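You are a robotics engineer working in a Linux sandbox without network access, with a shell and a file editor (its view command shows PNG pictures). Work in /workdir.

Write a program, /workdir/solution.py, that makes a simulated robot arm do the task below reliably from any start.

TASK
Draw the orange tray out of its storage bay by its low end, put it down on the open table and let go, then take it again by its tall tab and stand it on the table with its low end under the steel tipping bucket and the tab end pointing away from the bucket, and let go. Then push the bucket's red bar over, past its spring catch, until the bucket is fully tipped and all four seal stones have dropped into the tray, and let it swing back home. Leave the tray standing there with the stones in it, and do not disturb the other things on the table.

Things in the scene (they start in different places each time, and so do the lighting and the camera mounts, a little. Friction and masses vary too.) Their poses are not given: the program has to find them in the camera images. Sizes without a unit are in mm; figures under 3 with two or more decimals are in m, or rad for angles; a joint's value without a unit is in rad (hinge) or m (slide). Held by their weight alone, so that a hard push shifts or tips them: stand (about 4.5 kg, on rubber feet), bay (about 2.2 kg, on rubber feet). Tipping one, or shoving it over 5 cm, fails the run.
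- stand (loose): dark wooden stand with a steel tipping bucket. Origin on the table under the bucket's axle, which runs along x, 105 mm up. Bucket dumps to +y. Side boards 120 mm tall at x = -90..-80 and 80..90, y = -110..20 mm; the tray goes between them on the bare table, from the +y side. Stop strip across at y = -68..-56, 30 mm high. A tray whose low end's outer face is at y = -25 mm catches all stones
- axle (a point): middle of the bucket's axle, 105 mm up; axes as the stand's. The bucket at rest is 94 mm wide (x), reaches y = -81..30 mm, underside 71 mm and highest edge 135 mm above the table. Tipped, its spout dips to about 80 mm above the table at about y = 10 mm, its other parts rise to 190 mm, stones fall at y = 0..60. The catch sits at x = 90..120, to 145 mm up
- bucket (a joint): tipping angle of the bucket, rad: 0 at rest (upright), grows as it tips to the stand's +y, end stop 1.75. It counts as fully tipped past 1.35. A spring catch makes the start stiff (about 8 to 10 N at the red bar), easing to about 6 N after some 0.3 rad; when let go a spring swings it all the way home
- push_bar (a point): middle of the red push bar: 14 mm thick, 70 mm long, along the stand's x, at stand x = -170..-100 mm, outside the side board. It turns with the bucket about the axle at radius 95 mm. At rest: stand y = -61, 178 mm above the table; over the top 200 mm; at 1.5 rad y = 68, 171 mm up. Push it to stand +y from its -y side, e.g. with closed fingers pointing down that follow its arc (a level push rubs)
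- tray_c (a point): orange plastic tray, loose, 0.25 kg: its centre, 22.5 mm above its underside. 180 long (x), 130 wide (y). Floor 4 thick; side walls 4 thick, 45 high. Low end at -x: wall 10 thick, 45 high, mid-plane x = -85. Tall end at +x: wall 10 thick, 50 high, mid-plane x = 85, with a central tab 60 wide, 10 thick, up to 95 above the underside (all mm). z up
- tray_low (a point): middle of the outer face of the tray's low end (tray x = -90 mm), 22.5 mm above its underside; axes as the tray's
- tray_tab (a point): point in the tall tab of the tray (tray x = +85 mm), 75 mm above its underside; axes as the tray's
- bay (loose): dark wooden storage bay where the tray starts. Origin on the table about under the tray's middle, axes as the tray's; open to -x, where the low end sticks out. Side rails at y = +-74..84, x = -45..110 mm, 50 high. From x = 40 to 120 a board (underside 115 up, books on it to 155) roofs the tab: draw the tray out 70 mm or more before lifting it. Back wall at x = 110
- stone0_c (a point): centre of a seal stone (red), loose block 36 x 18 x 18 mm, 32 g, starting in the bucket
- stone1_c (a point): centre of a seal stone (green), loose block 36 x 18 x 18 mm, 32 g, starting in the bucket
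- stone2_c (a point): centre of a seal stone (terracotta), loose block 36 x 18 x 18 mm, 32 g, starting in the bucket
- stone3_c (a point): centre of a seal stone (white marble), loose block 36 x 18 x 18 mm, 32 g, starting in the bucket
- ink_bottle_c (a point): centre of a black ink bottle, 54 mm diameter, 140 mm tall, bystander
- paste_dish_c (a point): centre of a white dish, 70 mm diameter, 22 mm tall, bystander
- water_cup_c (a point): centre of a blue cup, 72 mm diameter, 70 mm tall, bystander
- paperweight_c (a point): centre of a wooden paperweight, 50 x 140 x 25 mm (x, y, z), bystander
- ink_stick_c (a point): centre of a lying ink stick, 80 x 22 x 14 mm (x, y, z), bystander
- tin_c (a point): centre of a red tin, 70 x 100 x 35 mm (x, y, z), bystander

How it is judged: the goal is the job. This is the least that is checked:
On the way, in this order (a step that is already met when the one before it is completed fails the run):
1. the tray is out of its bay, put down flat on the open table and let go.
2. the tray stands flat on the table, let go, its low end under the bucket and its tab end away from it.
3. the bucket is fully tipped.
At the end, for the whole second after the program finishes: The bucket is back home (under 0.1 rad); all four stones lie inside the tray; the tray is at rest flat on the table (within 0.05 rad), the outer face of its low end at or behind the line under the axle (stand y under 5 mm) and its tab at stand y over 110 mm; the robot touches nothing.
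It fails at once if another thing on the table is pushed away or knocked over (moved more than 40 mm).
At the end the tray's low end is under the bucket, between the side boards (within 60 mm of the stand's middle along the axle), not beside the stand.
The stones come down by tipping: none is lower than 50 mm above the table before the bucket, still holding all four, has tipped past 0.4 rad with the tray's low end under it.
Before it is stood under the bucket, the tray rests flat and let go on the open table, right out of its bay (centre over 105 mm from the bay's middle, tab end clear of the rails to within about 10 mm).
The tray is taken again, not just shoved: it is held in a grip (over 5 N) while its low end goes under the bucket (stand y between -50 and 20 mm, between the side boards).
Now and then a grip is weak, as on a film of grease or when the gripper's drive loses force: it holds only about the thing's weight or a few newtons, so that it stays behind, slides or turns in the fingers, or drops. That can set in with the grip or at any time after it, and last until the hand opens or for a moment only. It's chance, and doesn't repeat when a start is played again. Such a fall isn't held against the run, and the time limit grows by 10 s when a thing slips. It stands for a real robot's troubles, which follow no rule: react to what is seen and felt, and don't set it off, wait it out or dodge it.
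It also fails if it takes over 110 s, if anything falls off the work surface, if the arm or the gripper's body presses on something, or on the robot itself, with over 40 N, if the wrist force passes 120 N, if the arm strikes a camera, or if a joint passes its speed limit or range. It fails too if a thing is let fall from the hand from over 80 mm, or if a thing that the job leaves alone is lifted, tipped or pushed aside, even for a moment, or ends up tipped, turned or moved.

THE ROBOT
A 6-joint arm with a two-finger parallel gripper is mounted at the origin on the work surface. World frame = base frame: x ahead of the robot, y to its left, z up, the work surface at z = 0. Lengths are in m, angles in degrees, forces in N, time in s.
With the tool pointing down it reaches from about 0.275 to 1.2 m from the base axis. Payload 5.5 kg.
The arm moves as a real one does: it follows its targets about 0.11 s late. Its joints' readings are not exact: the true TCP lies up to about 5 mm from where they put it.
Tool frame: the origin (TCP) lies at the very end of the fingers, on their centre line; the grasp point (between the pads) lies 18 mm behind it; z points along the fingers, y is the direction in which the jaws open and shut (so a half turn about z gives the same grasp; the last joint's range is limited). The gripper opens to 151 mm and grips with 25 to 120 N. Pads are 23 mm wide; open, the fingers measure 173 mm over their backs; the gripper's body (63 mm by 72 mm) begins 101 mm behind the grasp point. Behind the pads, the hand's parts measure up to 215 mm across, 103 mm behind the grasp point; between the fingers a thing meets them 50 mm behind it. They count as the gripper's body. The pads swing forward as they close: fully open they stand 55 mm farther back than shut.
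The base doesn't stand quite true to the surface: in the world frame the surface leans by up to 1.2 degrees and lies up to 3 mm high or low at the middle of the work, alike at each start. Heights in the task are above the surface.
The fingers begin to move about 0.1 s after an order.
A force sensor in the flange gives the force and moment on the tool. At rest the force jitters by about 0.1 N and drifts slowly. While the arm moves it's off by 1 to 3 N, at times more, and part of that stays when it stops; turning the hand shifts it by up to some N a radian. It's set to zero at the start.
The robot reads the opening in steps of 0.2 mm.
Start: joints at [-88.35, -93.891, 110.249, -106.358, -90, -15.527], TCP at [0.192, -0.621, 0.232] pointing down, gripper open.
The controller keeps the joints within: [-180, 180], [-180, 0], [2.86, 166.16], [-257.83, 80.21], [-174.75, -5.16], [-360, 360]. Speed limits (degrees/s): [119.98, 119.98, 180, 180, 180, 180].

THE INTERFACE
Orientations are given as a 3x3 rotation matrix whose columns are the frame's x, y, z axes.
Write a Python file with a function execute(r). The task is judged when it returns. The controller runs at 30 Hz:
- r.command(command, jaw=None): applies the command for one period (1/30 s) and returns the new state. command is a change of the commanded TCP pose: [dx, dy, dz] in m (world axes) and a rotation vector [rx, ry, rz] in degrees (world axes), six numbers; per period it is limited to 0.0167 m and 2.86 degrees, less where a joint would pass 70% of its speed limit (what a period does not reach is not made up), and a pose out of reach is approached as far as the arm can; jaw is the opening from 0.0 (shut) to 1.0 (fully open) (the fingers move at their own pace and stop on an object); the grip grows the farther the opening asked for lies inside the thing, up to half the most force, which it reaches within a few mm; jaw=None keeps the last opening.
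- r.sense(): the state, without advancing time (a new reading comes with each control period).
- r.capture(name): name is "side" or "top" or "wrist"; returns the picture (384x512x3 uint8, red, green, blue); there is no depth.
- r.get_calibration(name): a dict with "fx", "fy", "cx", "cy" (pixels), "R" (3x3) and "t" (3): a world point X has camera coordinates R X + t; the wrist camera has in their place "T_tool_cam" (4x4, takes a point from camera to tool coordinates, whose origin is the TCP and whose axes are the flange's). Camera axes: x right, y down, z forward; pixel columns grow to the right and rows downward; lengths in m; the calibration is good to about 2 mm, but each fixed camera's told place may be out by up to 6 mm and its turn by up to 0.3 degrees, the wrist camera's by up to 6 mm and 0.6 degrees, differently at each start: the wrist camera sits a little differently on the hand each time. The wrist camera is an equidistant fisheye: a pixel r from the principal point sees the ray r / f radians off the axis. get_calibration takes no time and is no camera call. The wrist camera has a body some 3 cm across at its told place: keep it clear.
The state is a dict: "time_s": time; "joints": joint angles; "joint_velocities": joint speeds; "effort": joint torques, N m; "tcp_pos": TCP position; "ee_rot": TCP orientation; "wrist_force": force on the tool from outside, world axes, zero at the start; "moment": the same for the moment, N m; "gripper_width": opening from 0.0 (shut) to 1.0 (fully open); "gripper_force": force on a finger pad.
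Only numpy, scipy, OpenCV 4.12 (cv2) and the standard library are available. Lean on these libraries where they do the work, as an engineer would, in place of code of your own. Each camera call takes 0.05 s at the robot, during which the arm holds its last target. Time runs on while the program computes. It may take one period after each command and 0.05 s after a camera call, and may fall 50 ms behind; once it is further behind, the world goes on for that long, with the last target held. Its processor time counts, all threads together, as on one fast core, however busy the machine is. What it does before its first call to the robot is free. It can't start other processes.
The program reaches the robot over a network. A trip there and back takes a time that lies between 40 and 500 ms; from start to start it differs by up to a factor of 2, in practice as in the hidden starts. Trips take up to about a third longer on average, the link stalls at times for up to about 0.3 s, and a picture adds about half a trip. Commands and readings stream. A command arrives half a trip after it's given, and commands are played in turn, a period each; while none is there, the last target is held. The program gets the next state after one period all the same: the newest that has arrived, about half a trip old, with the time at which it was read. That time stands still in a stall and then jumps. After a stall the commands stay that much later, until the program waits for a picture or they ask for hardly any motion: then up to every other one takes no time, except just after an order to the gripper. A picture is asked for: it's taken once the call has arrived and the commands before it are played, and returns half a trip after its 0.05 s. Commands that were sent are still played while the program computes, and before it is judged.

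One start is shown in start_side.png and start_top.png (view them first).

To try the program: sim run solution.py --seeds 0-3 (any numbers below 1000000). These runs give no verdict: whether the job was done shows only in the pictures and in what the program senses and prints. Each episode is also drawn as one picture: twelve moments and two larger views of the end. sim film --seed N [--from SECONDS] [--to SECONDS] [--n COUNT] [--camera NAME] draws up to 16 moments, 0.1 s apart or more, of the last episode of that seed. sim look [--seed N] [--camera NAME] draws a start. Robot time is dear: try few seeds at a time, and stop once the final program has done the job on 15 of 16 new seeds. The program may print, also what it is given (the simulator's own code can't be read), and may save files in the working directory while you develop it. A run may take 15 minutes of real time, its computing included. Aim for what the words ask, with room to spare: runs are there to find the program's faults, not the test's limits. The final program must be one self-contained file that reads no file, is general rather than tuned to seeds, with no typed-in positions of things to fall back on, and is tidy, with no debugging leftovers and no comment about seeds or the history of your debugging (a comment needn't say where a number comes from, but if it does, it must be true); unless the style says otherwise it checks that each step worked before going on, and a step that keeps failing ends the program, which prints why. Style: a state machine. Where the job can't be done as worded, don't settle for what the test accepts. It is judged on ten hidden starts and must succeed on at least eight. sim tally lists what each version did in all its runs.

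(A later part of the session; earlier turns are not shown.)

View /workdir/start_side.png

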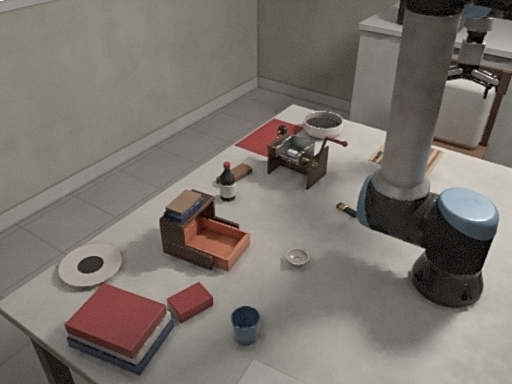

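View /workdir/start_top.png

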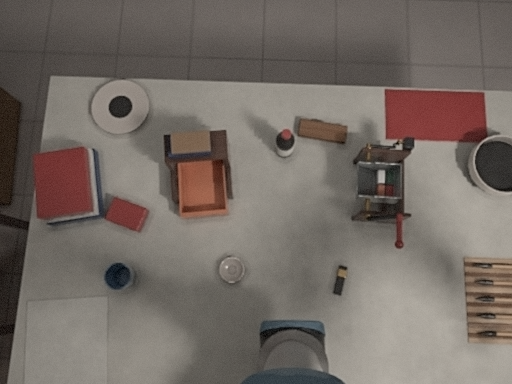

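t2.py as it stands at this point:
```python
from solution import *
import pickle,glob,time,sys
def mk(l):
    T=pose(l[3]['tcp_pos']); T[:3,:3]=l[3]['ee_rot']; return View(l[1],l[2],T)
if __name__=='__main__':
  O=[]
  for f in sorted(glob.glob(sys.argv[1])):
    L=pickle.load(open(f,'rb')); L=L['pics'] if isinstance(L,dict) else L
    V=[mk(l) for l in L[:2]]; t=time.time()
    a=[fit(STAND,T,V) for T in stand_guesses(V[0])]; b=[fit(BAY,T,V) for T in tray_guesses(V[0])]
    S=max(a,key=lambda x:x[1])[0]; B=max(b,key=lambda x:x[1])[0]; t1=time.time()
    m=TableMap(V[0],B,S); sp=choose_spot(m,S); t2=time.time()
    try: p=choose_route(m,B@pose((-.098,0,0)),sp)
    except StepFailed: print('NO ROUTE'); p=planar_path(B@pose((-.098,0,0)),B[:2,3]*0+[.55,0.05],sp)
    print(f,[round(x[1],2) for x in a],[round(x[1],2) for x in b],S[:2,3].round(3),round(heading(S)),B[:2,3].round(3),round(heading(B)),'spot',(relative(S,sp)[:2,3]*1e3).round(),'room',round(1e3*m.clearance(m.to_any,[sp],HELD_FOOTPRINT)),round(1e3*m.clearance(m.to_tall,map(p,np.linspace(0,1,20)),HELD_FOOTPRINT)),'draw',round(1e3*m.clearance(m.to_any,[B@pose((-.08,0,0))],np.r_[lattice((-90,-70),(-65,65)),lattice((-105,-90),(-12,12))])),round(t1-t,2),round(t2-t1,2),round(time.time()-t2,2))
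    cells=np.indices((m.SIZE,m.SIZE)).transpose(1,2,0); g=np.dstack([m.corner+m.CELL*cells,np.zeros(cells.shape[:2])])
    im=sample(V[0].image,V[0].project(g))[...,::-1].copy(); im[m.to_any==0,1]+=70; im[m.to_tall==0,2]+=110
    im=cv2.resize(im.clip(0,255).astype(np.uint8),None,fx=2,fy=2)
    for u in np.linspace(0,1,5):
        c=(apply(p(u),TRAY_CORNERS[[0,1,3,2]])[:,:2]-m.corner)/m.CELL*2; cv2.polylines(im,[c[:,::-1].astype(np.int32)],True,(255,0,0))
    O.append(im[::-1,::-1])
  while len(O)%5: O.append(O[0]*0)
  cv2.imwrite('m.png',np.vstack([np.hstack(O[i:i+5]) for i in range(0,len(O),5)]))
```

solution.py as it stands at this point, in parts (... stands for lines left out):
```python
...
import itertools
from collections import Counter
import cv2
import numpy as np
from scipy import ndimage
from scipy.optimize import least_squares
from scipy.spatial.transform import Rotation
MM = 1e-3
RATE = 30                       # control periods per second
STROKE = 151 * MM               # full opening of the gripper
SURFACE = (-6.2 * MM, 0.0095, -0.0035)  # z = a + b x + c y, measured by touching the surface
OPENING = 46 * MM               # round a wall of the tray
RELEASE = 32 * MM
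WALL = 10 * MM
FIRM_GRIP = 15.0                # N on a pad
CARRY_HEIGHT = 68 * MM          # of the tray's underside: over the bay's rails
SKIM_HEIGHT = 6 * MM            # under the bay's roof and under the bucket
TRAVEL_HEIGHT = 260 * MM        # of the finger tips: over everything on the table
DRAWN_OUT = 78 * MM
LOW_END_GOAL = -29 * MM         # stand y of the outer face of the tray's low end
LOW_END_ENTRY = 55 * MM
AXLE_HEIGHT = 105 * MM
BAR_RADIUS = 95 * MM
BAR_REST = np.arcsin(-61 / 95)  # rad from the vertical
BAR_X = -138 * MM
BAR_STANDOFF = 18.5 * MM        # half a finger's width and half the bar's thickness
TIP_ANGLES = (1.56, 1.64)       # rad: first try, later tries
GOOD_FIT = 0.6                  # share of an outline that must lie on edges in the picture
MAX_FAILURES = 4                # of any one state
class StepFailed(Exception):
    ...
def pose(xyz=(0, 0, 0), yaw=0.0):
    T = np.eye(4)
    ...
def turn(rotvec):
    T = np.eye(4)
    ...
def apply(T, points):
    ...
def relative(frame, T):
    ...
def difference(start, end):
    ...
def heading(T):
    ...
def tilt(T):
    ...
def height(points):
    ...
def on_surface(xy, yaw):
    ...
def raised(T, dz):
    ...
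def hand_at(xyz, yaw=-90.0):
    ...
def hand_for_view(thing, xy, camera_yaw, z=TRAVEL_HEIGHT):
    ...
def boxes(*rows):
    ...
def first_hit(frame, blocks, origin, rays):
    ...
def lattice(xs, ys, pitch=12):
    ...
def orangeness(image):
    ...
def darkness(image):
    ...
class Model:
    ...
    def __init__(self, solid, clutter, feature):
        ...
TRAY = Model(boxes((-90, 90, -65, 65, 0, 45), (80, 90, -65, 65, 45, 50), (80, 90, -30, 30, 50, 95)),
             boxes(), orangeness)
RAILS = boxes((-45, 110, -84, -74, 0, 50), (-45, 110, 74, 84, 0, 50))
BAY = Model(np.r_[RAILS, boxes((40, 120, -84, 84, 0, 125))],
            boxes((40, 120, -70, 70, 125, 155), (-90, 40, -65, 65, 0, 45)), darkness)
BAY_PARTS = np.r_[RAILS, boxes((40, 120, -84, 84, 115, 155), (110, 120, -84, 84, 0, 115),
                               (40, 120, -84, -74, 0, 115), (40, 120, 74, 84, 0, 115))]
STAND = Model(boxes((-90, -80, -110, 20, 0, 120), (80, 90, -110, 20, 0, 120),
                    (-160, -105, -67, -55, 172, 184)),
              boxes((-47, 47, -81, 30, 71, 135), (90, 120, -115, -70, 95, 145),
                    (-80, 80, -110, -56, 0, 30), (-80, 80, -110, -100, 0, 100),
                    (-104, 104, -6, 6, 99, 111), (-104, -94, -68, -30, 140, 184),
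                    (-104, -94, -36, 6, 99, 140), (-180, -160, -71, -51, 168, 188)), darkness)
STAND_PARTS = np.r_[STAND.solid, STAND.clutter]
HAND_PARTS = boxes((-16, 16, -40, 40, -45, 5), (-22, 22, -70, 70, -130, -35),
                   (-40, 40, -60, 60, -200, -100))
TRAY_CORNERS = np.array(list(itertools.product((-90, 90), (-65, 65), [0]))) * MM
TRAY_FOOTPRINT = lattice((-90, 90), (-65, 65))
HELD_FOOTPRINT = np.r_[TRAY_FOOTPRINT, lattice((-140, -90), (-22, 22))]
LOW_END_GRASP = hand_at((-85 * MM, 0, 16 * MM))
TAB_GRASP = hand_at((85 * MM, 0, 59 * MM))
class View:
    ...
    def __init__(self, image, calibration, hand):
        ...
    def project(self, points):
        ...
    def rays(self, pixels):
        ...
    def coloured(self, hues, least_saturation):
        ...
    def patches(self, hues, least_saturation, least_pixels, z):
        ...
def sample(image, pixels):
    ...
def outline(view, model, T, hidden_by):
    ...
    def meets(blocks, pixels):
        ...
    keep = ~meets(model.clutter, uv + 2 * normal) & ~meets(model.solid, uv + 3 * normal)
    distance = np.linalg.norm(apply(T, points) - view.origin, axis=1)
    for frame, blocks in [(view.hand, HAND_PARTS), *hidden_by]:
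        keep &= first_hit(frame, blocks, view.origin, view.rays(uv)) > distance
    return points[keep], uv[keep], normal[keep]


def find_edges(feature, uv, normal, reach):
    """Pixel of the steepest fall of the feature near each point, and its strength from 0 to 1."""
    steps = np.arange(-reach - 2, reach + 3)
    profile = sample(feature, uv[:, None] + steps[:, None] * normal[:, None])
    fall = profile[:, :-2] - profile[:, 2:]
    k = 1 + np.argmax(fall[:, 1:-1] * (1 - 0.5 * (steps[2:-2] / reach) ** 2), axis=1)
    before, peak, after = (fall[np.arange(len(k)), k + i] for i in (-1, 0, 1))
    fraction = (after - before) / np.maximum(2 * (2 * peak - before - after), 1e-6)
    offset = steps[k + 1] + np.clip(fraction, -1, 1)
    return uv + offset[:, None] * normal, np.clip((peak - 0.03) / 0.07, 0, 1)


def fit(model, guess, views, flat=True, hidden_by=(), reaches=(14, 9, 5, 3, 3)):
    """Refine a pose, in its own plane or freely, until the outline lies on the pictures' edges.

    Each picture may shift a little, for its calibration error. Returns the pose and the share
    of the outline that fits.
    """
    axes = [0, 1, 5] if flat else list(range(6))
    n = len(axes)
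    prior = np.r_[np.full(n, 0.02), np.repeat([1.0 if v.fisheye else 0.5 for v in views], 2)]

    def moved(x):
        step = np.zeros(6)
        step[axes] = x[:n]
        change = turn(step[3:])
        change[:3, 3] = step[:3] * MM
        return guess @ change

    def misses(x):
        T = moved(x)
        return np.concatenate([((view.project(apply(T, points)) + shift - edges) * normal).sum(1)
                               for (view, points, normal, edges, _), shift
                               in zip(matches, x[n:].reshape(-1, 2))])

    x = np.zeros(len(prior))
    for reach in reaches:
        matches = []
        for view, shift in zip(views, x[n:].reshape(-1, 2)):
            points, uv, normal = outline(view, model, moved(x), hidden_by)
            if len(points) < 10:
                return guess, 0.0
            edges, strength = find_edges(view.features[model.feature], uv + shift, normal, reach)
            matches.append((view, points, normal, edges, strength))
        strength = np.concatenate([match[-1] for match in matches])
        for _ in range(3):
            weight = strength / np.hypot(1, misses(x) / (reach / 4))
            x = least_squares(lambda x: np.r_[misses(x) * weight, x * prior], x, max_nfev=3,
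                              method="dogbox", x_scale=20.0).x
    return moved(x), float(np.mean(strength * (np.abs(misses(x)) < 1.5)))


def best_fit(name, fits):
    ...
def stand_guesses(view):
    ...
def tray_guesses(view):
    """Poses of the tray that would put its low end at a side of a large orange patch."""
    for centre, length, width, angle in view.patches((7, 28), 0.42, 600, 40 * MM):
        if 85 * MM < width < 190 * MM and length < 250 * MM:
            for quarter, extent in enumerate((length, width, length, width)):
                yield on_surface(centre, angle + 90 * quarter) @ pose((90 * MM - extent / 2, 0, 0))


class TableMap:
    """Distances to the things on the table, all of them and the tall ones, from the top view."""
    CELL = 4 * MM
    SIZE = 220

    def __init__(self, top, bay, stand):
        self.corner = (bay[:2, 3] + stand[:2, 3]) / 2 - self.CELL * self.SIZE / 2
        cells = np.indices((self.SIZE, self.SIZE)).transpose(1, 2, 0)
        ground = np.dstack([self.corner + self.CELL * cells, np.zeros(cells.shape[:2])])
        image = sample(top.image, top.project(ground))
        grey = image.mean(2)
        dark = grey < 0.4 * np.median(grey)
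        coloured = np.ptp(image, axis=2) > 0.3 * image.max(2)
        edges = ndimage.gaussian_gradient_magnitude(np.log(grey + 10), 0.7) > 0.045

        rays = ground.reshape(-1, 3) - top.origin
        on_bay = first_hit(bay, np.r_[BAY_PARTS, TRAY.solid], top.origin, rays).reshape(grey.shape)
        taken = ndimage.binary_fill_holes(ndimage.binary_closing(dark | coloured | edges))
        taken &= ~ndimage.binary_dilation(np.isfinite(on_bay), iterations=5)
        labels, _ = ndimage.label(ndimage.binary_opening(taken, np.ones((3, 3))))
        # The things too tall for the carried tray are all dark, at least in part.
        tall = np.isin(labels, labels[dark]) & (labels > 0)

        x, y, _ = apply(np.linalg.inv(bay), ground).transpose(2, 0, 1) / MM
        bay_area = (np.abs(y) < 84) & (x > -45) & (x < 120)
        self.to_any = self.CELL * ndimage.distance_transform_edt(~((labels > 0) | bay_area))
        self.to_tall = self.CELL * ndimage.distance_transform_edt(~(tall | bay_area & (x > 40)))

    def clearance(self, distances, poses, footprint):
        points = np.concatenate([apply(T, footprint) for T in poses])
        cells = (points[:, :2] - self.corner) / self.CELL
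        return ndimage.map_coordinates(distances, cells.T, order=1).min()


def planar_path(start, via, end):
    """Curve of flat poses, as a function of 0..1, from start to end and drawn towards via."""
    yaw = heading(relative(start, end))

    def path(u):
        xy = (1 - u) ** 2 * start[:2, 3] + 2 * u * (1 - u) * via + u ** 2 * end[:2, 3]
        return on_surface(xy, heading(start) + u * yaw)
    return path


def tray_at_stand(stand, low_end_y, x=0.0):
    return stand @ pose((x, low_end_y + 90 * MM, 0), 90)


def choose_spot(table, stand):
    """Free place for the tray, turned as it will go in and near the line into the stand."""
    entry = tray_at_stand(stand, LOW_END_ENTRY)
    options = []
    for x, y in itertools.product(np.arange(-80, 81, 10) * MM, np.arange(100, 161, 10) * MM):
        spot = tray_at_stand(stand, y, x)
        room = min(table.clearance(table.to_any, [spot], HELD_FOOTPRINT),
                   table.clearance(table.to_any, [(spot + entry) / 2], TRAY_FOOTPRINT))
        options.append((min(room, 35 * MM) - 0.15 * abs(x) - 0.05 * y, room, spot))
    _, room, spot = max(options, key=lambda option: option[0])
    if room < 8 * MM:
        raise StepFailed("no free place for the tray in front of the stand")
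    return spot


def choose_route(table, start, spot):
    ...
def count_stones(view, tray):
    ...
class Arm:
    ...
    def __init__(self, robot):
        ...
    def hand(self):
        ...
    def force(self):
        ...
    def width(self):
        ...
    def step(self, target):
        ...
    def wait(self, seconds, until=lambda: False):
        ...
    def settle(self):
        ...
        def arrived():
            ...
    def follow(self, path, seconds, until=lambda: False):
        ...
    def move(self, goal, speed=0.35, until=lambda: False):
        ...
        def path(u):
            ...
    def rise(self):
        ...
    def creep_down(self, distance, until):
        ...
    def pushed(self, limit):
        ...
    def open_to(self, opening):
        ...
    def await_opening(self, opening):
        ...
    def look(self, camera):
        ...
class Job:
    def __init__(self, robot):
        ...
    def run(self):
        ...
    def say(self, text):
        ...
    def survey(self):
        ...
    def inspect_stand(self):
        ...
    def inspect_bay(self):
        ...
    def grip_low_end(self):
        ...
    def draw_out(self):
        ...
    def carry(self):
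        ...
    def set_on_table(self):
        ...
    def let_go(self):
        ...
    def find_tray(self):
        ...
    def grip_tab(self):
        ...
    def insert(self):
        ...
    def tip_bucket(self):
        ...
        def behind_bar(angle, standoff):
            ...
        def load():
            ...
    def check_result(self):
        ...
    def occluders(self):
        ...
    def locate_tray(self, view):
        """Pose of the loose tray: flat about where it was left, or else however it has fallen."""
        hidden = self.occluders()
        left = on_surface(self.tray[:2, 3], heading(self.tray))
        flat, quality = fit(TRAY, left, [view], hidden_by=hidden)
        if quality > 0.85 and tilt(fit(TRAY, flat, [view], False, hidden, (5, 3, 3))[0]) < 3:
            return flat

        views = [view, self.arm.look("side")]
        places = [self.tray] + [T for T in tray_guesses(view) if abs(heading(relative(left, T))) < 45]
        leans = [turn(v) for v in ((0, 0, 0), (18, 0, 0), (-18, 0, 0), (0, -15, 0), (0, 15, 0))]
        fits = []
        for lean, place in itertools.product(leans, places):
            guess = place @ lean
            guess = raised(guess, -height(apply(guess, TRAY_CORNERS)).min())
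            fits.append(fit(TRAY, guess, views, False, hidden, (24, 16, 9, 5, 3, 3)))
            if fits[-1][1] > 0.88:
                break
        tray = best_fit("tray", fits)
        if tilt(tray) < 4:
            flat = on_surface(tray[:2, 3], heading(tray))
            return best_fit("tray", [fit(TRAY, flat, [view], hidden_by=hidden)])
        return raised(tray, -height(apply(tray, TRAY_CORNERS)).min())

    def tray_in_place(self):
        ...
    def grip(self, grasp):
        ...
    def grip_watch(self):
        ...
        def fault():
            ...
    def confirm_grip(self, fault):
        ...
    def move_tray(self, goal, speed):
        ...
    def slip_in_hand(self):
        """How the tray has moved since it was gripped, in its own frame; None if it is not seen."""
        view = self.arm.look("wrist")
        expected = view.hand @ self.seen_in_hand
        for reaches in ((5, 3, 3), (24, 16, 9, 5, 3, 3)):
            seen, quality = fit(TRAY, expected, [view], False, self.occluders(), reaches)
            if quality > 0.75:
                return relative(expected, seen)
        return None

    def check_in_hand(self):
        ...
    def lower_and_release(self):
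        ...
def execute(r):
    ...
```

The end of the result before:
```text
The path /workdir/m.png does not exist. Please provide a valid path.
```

```bash
cd /workdir; sed -i "s/^from solution import \*/exec(open('solution.py').read().replace('room < 8 * MM','room < -1'))/" t2.py; python3 t2.py 'd/p[13]_*'
```

View /workdir/m.png

```text
d/p1_107006.pk [0.82, 0.17] [0.28, 0.27, 0.84, 0.32] [ 0.603 -0.175] 10 [0.621 0.235] -5 spot [  0. 190.] room 37 34 draw 22 0.31 0.17 0.02
d/p1_127308.pk [0.22, 0.84] [0.38, 0.44, 0.9, 0.36] [ 0.601 -0.242] -8 [0.694 0.252] -6 spot [-60. 210.] room 38 0 draw 45 0.31 0.17 0.02
d/p1_82857.pk [0.09, 0.91] [0.47, 0.43, 0.96, 0.43] [ 0.622 -0.24 ] -10 [0.679 0.238] -2 spot [-80. 200.] room 32 32 draw 58 0.31 0.15 0.02
d/p3_102798.pk [0.87, 0.17] [0.92, 0.36, 0.52, 0.25] [ 0.638 -0.231] 6 [0.643 0.255] 5 spot [ -0. 190.] room 47 0 draw 49 0.31 0.15 0.02
d/p3_116662.pk [0.19, 0.71] [0.26, 0.27, 0.58, 0.36] [ 0.597 -0.189] -5 [0.657 0.274] -6 spot [ -0. 190.] room 0 7 draw 36 0.3 0.16 0.02
d/p3_117338.pk [0.9, 0.14] [0.98, 0.36, 0.37, 0.18] [ 0.595 -0.186] 7 [0.634 0.237] 3 spot [-50. 240.] room 24 37 draw 21 0.3 0.15 0.02
d/p3_130470.pk [0.19, 0.19, 0.14, 0.83] [0.52, 0.4, 0.94, 0.36] [ 0.63  -0.197] -4 [0.645 0.234] -9 spot [-80. 200.] room 27 31 draw 49 0.4 0.15 0.02
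d/p3_31653.pk [0.11, 0.78] [0.93, 0.24, 0.48, 0.22] [ 0.62  -0.195] -5 [0.69  0.257] 10 spot [ -0. 190.] room 0 0 draw 4 0.3 0.15 0.02
d/p3_31704.pk [0.16, 0.81] [0.57, 0.21, 0.81, 0.51] [ 0.616 -0.232] -3 [0.663 0.21 ] -5 spot [-10. 250.] room 12 14 draw 49 0.31 0.15 0.02
d/p3_38291.pk [0.15, 0.71] [0.77, 0.35, 0.4, 0.19] [ 0.641 -0.225] -11 [0.686 0.267] 3 spot [  0. 190.] room 0 0 draw 66 0.31 0.16 0.02
d/p3_50300.pk [0.13, 0.67] [0.85, 0.33, 0.34, 0.29] [ 0.643 -0.247] -7 [0.627 0.258] 9 spot [-80. 190.] room 21 21 draw 38 0.3 0.15 0.02
d/p3_52048.pk [0.17, 0.71] [0.3, 0.15, 0.86, 0.22] [ 0.616 -0.238] -3 [0.62  0.216] -1 spot [-20. 190.] room 33 33 draw 19 0.3 0.15 0.02
d/p3_57676.pk [0.24, 0.72] [0.8, 0.35, 0.33, 0.16] [ 0.588 -0.227] -10 [0.665 0.238] 2 spot [-80. 220.] room 39 39 draw 73 0.29 0.15 0.02
d/p3_59603.pk [0.86, 0.15] [0.49, 0.26, 0.7, 0.38] [ 0.63  -0.227] 9 [0.633 0.251] -4 spot [-50. 250.] room 39 45 draw 15 0.3 0.15 0.02
d/p3_73557.pk [0.12, 0.77] [0.82, 0.38, 0.51, 0.25] [ 0.622 -0.195] -10 [0.641 0.22 ] 9 spot [ -0. 190.] room 0 0 draw 40 0.31 0.15 0.02
d/p3_80061.pk [0.21, 0.73] [0.89, 0.3, 0.44, 0.19] [ 0.608 -0.206] -11 [0.671 0.252] 3 spot [-80. 210.] room 41 39 draw 51 0.31 0.15 0.02
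d/p3_82311.pk [0.86, 0.27] [0.45, 0.36, 0.92, 0.26] [ 0.58  -0.248] 3 [0.636 0.246] -4 spot [ -0. 190.] room 39 39 draw 19 0.31 0.15 0.02
d/p3_85237.pk [0.22, 0.81] [0.9, 0.37, 0.54, 0.25] [ 0.612 -0.182] -9 [0.654 0.235] 9 spot [  0. 190.] room 0 1 draw 46 0.31 0.16 0.02
d/p3_88245.pk [0.14, 0.86] [0.78, 0.3, 0.42, 0.34] [ 0.635 -0.191] -5 [0.654 0.212] 0 spot [  0. 190.] room 0 0 draw 48 0.31 0.15 0.02
d/p3_89138.pk [0.16, 0.84] [0.32, 0.41, 0.82, 0.19] [ 0.629 -0.243] -3 [0.652 0.248] -6 spot [-30. 190.] room 37 34 draw 44 0.31 0.16 0.02
```

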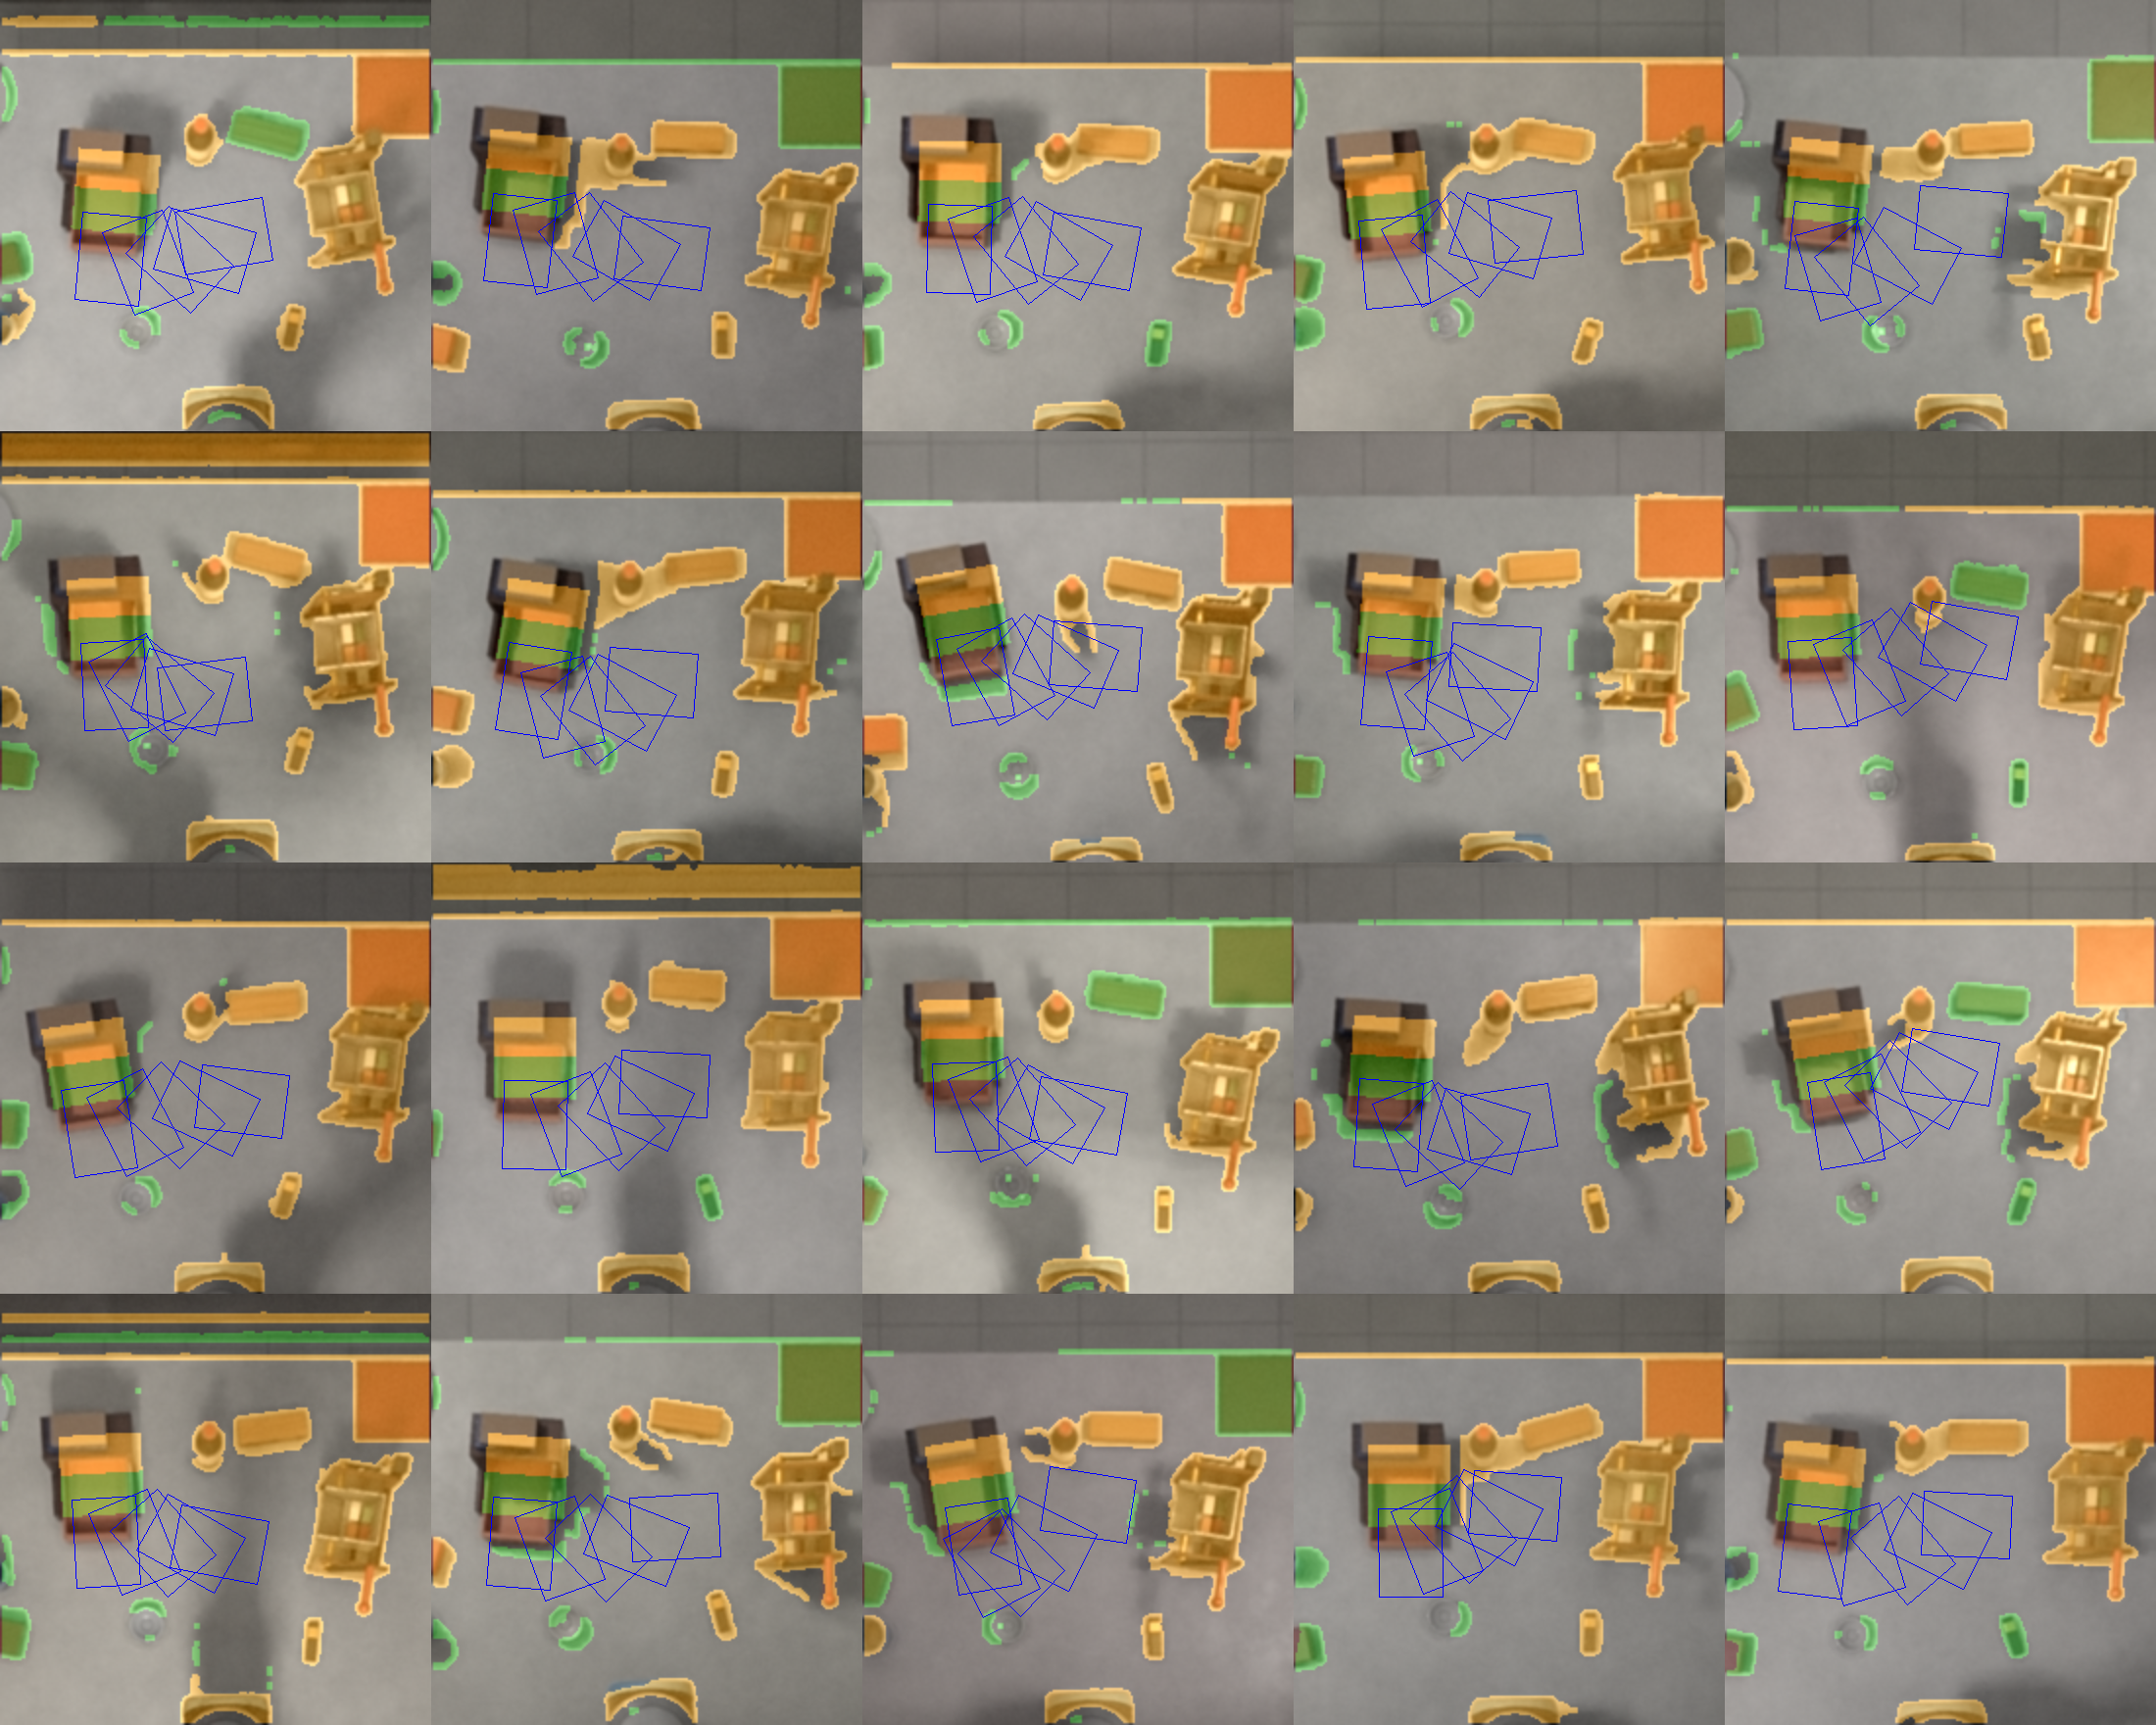

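```bash
cd /workdir; cat > t3.py <<'E'
from t2 import *
D=[pickle.load(open(f,'rb')) for f in sorted(glob.glob('d/p[13]_*'))]
for a,b in ((0.6,0),(0.6,.5),(0.4,.5),(0.5,1),(0.3,1)):
    F=lambda im:-a*np.log(im[...,1]+20)+b*(np.log(im[...,0]+20)-np.log(im[...,2]+20))
    R=[];W=[]
    for L in D:
        V=[mk(l) for l in L]
        for v in V: v.features[darkness]=F(v.image)
        s=sorted([fit(STAND,T,V[:2]) for T in stand_guesses(V[0])],key=lambda x:-x[1]); bb=sorted([fit(BAY,T,V[:2]) for T in tray_guesses(V[0])],key=lambda x:-x[1])
        R.append([s[0][1],s[1][1],bb[0][1],bb[1][1]])
        if len(V)>2: W.append([fit(STAND,s[0][0],[V[i]])[1] for i in (2,3,4)]+[fit(BAY,bb[0][0],[V[i]])[1] for i in (5,6)])
    R=np.array(R); print(a,b,R.min(0).round(2),R.mean(0).round(2),R.max(0).round(2)); print(np.round(W,2))
E
python3 t3.py
```

```text
0.6 0 [0.67 0.09 0.58 0.3 ] [0.8  0.17 0.85 0.44] [0.91 0.27 0.98 0.57]
[[0.83 0.91 0.85 0.92 0.77]
 [0.94 0.83 0.8  0.78 0.44]
 [0.88 0.8  0.88 0.94 0.86]]
0.6 0.5 [0.69 0.12 0.66 0.33] [0.8  0.18 0.83 0.46] [0.89 0.3  0.99 0.57]
[[0.83 0.91 0.87 0.91 0.77]
 [0.87 0.81 0.85 0.51 0.45]
 [0.88 0.8  0.87 0.96 0.85]]
0.4 0.5 [0.67 0.11 0.63 0.29] [0.78 0.17 0.79 0.43] [0.87 0.3  0.98 0.55]
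[[0.8  0.86 0.78 0.88 0.75]
 [0.86 0.81 0.77 0.58 0.44]
 [0.88 0.8  0.86 0.96 0.85]]
0.5 1 [0.7  0.12 0.63 0.35] [0.79 0.19 0.78 0.48] [0.88 0.31 0.98 0.56]
[[0.82 0.88 0.84 0.88 0.78]
 [0.87 0.81 0.83 0.53 0.45]
 [0.88 0.79 0.87 0.96 0.85]]
0.3 1 [0.7  0.11 0.52 0.25] [0.77 0.18 0.73 0.46] [0.84 0.3  0.94 0.56]
[[0.78 0.8  0.73 0.83 0.74]
 [0.83 0.8  0.75 0.5  0.45]
 [0.87 0.79 0.85 0.96 0.85]]
```

```bash
cd /workdir; python3 - <<'E'
s=open('solution.py').read()
s=s.replace('''def find_edges(''','''def best_shift(feature, uv, normal, search):
    """Shift of the whole outline, up to search pixels, that lays most of it on edges."""
    shifts = np.array(list(itertools.product(range(-search, search + 1, 2), repeat=2)))
    pixels = uv + shifts[:, None]
    fall = sample(feature, pixels - 1.5 * normal) - sample(feature, pixels + 1.5 * normal)
    return shifts[np.argmax(np.clip(fall, 0, 0.4).sum(1))]


def find_edges(''')
s=s.replace("hidden_by=(), reaches=(14, 9, 5, 3, 3)):","hidden_by=(), search=24, reaches=(8, 6, 4, 3, 3)):")
s=s.replace("    for reach in reaches:\n        matches","    for round_, reach in enumerate(reaches):\n        matches")
s=s.replace('''            edges, strength = find_edges(view.features[model.feature], uv + shift, normal, reach)
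''','''            feature = view.features[model.feature]
            if round_ == 0:
                shift = best_shift(feature, uv, normal, search if view.fisheye else search // 2)
            edges, strength = find_edges(feature, uv + shift, normal, reach)
''')
s=s.replace("hidden, (5, 3, 3))","hidden, 0)").replace("hidden, (24, 16, 9, 5, 3, 3))","hidden, 40, (14, 10, 7, 5, 3, 3))")
s=s.replace("self.occluders(), reaches)","self.occluders(), 24, reaches)")
old=s[s.index("class TableMap"):s.index("    def clearance")]
new='''class TableMap:
    """Distances to the things on the table, all of them and the tall ones, from the top view.

    Things are told by colour and shape, since shadows are as dark and as sharp as some of them.
    """
    CELL = 4 * MM
    SIZE = 200

    def __init__(self, top, bay, stand):
        self.corner = (bay[:2, 3] + stand[:2, 3]) / 2 - self.CELL * self.SIZE / 2
        cells = np.indices((self.SIZE, self.SIZE)).transpose(1, 2, 0)
        ground = np.dstack([self.corner + self.CELL * cells, np.zeros(cells.shape[:2])])

        def seen_at(z):
            image = sample(top.image, top.project(ground + (0, 0, z)))
            return image / np.median(image, axis=(0, 1))

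        def inside(frame, x0, x1, y0, y1):
            x, y, _ = apply(np.linalg.inv(frame), ground).transpose(2, 0, 1) / MM
            return (x > x0) & (x < x1) & (y > y0) & (y < y1)

        def disc(xy, radius):
            return np.linalg.norm(ground[..., :2] - xy, axis=2) < radius

        rays = ground.reshape(-1, 3) - top.origin
        known = np.minimum(first_hit(bay, np.r_[BAY_PARTS, TRAY.solid], top.origin, rays),
                           first_hit(stand, STAND_PARTS, top.origin, rays))
        other = ~ndimage.binary_dilation(np.isfinite(known).reshape(cells.shape[:2]), iterations=5)

        image = seen_at(15 * MM)
        grey = image.mean(2)
        coloured = np.ptp(image, axis=2) > 0.25 * image.max(2)
        slim_and_dark = grey < 0.55 * ndimage.grey_closing(grey, 11)
        things = ndimage.binary_opening((coloured | slim_and_dark) & other, np.ones((3, 3)))
        things |= disc(ground[self.roundest(grey, other, 35 * MM)][:2], 38 * MM)  # the dish

        tall = inside(bay, 40, 120, -84, 84) | inside(stand, -180, 120, -110, 30)
        tall |= things & (image[..., 2] > 1.4 * image[..., 0])  # the blue cup
        for centre, length, width, _ in top.patches((-20, 14), 0.35, 25, 135 * MM):
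            if length < 40 * MM and width > 15 * MM and not inside(stand, -180, 120, -110, 30)[disc(centre, 20 * MM)].any():
                tall |= disc(centre, 33 * MM)  # the ink bottle, under its red cap
        things |= tall | inside(bay, -45, 120, -84, 84)
        self.to_any = self.CELL * ndimage.distance_transform_edt(~things)
        self.to_tall = self.CELL * ndimage.distance_transform_edt(~tall)

    def roundest(self, grey, allowed, radius):
        """Cell in the middle of the pale disc of this radius whose rim shows best all round."""
        slope = np.array(np.gradient(np.log(grey + 0.05)))
        votes = []
        for angle in np.linspace(0, 2 * np.pi, 24, endpoint=False):
            outward = np.array([np.cos(angle), np.sin(angle)])
            rim = ndimage.maximum_filter(np.abs(np.tensordot(outward, slope, 1)), 2) * allowed
            votes.append(ndimage.shift(np.minimum(rim, 0.06), -outward * radius / self.CELL, order=0))
        pale = ndimage.minimum_filter(grey, 13) > 0.5 * ndimage.maximum_filter(grey, 13)
        return np.unravel_index(np.argmax(np.sum(votes, 0) * pale * (np.abs(ndimage.uniform_filter(grey,9)) > 0.5)), grey.shape)

'''
s=s.replace(old,new)
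open('solution.py','w').write(s)
E
sed -i 's/for a,b in .*/for a,b in ((0.6,0),(0.6,.3)):/' t3.py; python3 t3.py; python3 t2.py 'd/p[13]_*'
```

View /workdir/m.png

```text
0.6 0 [0.69 0.11 0.57 0.4 ] [0.8  0.18 0.85 0.49] [0.91 0.26 0.98 0.58]
[[0.83 0.91 0.85 0.92 0.78]
 [0.93 0.83 0.81 0.77 0.84]
 [0.88 0.8  0.88 0.94 0.86]]
0.6 0.3 [0.7  0.12 0.57 0.42] [0.8  0.19 0.83 0.51] [0.9  0.3  0.99 0.58]
[[0.83 0.91 0.86 0.91 0.77]
 [0.88 0.83 0.79 0.79 0.85]
 [0.88 0.8  0.88 0.95 0.85]]
d/p1_107006.pk [0.83, 0.16] [0.42, 0.44, 0.83, 0.35] [ 0.603 -0.175] 10 [0.621 0.235] -6 spot [  0. 200.] room 30 31 draw 25 0.35 0.33 0.02
d/p1_127308.pk [0.24, 0.83] [0.52, 0.43, 0.9, 0.36] [ 0.601 -0.241] -8 [0.694 0.252] -6 spot [-30. 210.] room 34 34 draw 105 0.34 0.32 0.02
d/p1_82857.pk [0.2, 0.91] [0.51, 0.44, 0.95, 0.49] [ 0.622 -0.24 ] -10 [0.679 0.238] -2 spot [-80. 200.] room 30 30 draw 57 0.34 0.31 0.02
d/p3_102798.pk [0.87, 0.17] [0.92, 0.38, 0.5, 0.44] [ 0.638 -0.231] 6 [0.643 0.255] 5 spot [ -0. 210.] room 40 40 draw 30 0.34 0.31 0.02
d/p3_116662.pk [0.2, 0.69] [0.49, 0.27, 0.57, 0.4] [ 0.597 -0.19 ] -5 [0.657 0.274] -7 spot [-50. 210.] room 40 40 draw 71 0.34 0.31 0.02
d/p3_117338.pk [0.9, 0.12] [0.98, 0.36, 0.46, 0.27] [ 0.595 -0.186] 7 [0.634 0.237] 3 spot [  0. 210.] room 34 40 draw 29 0.34 0.31 0.02
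d/p3_130470.pk [0.16, 0.25, 0.13, 0.83] [0.46, 0.4, 0.94, 0.39] [ 0.63  -0.197] -4 [0.645 0.234] -9 spot [-80. 210.] room 40 39 draw 45 0.46 0.32 0.02
d/p3_31653.pk [0.11, 0.78] [0.93, 0.34, 0.53, 0.4] [ 0.62  -0.195] -4 [0.69  0.257] 10 spot [-80. 200.] room 30 30 draw 96 0.35 0.31 0.02
d/p3_31704.pk [0.14, 0.8] [0.58, 0.51, 0.81, 0.51] [ 0.616 -0.232] -3 [0.663 0.21 ] -5 spot [-70. 210.] room 40 0 draw 49 0.34 0.31 0.02
d/p3_38291.pk [0.17, 0.71] [0.77, 0.33, 0.47, 0.44] [ 0.641 -0.225] -11 [0.686 0.267] 3 spot [ -0. 190.] room 0 0 draw 78 0.35 0.31 0.02
d/p3_50300.pk [0.16, 0.76] [0.85, 0.4, 0.35, 0.29] [ 0.642 -0.245] -7 [0.627 0.258] 9 spot [-80. 190.] room 21 21 draw 37 0.35 0.31 0.02
d/p3_52048.pk [0.16, 0.71] [0.44, 0.24, 0.86, 0.34] [ 0.616 -0.238] -3 [0.62  0.216] -1 spot [-30. 210.] room 40 39 draw 27 0.35 0.31 0.02
d/p3_57676.pk [0.16, 0.72] [0.8, 0.35, 0.47, 0.23] [ 0.588 -0.227] -10 [0.665 0.238] 2 spot [-70. 210.] room 40 40 draw 57 0.34 0.32 0.02
d/p3_59603.pk [0.84, 0.12] [0.49, 0.25, 0.76, 0.4] [ 0.63  -0.227] 9 [0.633 0.251] -4 spot [ -0. 210.] room 40 35 draw 69 0.35 0.32 0.02
d/p3_73557.pk [0.2, 0.77] [0.82, 0.45, 0.51, 0.2] [ 0.622 -0.195] -10 [0.641 0.22 ] 9 spot [-20. 200.] room 30 0 draw 33 0.35 0.31 0.02
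d/p3_80061.pk [0.21, 0.73] [0.88, 0.33, 0.52, 0.43] [ 0.608 -0.206] -11 [0.671 0.252] 3 spot [-80. 210.] room 40 39 draw 105 0.34 0.31 0.02
d/p3_82311.pk [0.84, 0.26] [0.5, 0.38, 0.92, 0.3] [ 0.579 -0.247] 3 [0.636 0.246] -4 spot [  0. 210.] room 40 39 draw 58 0.35 0.32 0.02
d/p3_85237.pk [0.2, 0.81] [0.92, 0.37, 0.55, 0.24] [ 0.611 -0.182] -9 [0.654 0.235] 9 spot [-60. 200.] room 30 30 draw 105 0.35 0.32 0.02
d/p3_88245.pk [0.14, 0.87] [0.78, 0.3, 0.46, 0.38] [ 0.635 -0.191] -5 [0.654 0.212] 0 spot [-70. 200.] room 28 30 draw 105 0.36 0.31 0.02
d/p3_89138.pk [0.17, 0.84] [0.38, 0.42, 0.83, 0.31] [ 0.629 -0.243] -3 [0.652 0.248] -7 spot [-40. 210.] room 41 35 draw 55 0.35 0.32 0.02
```

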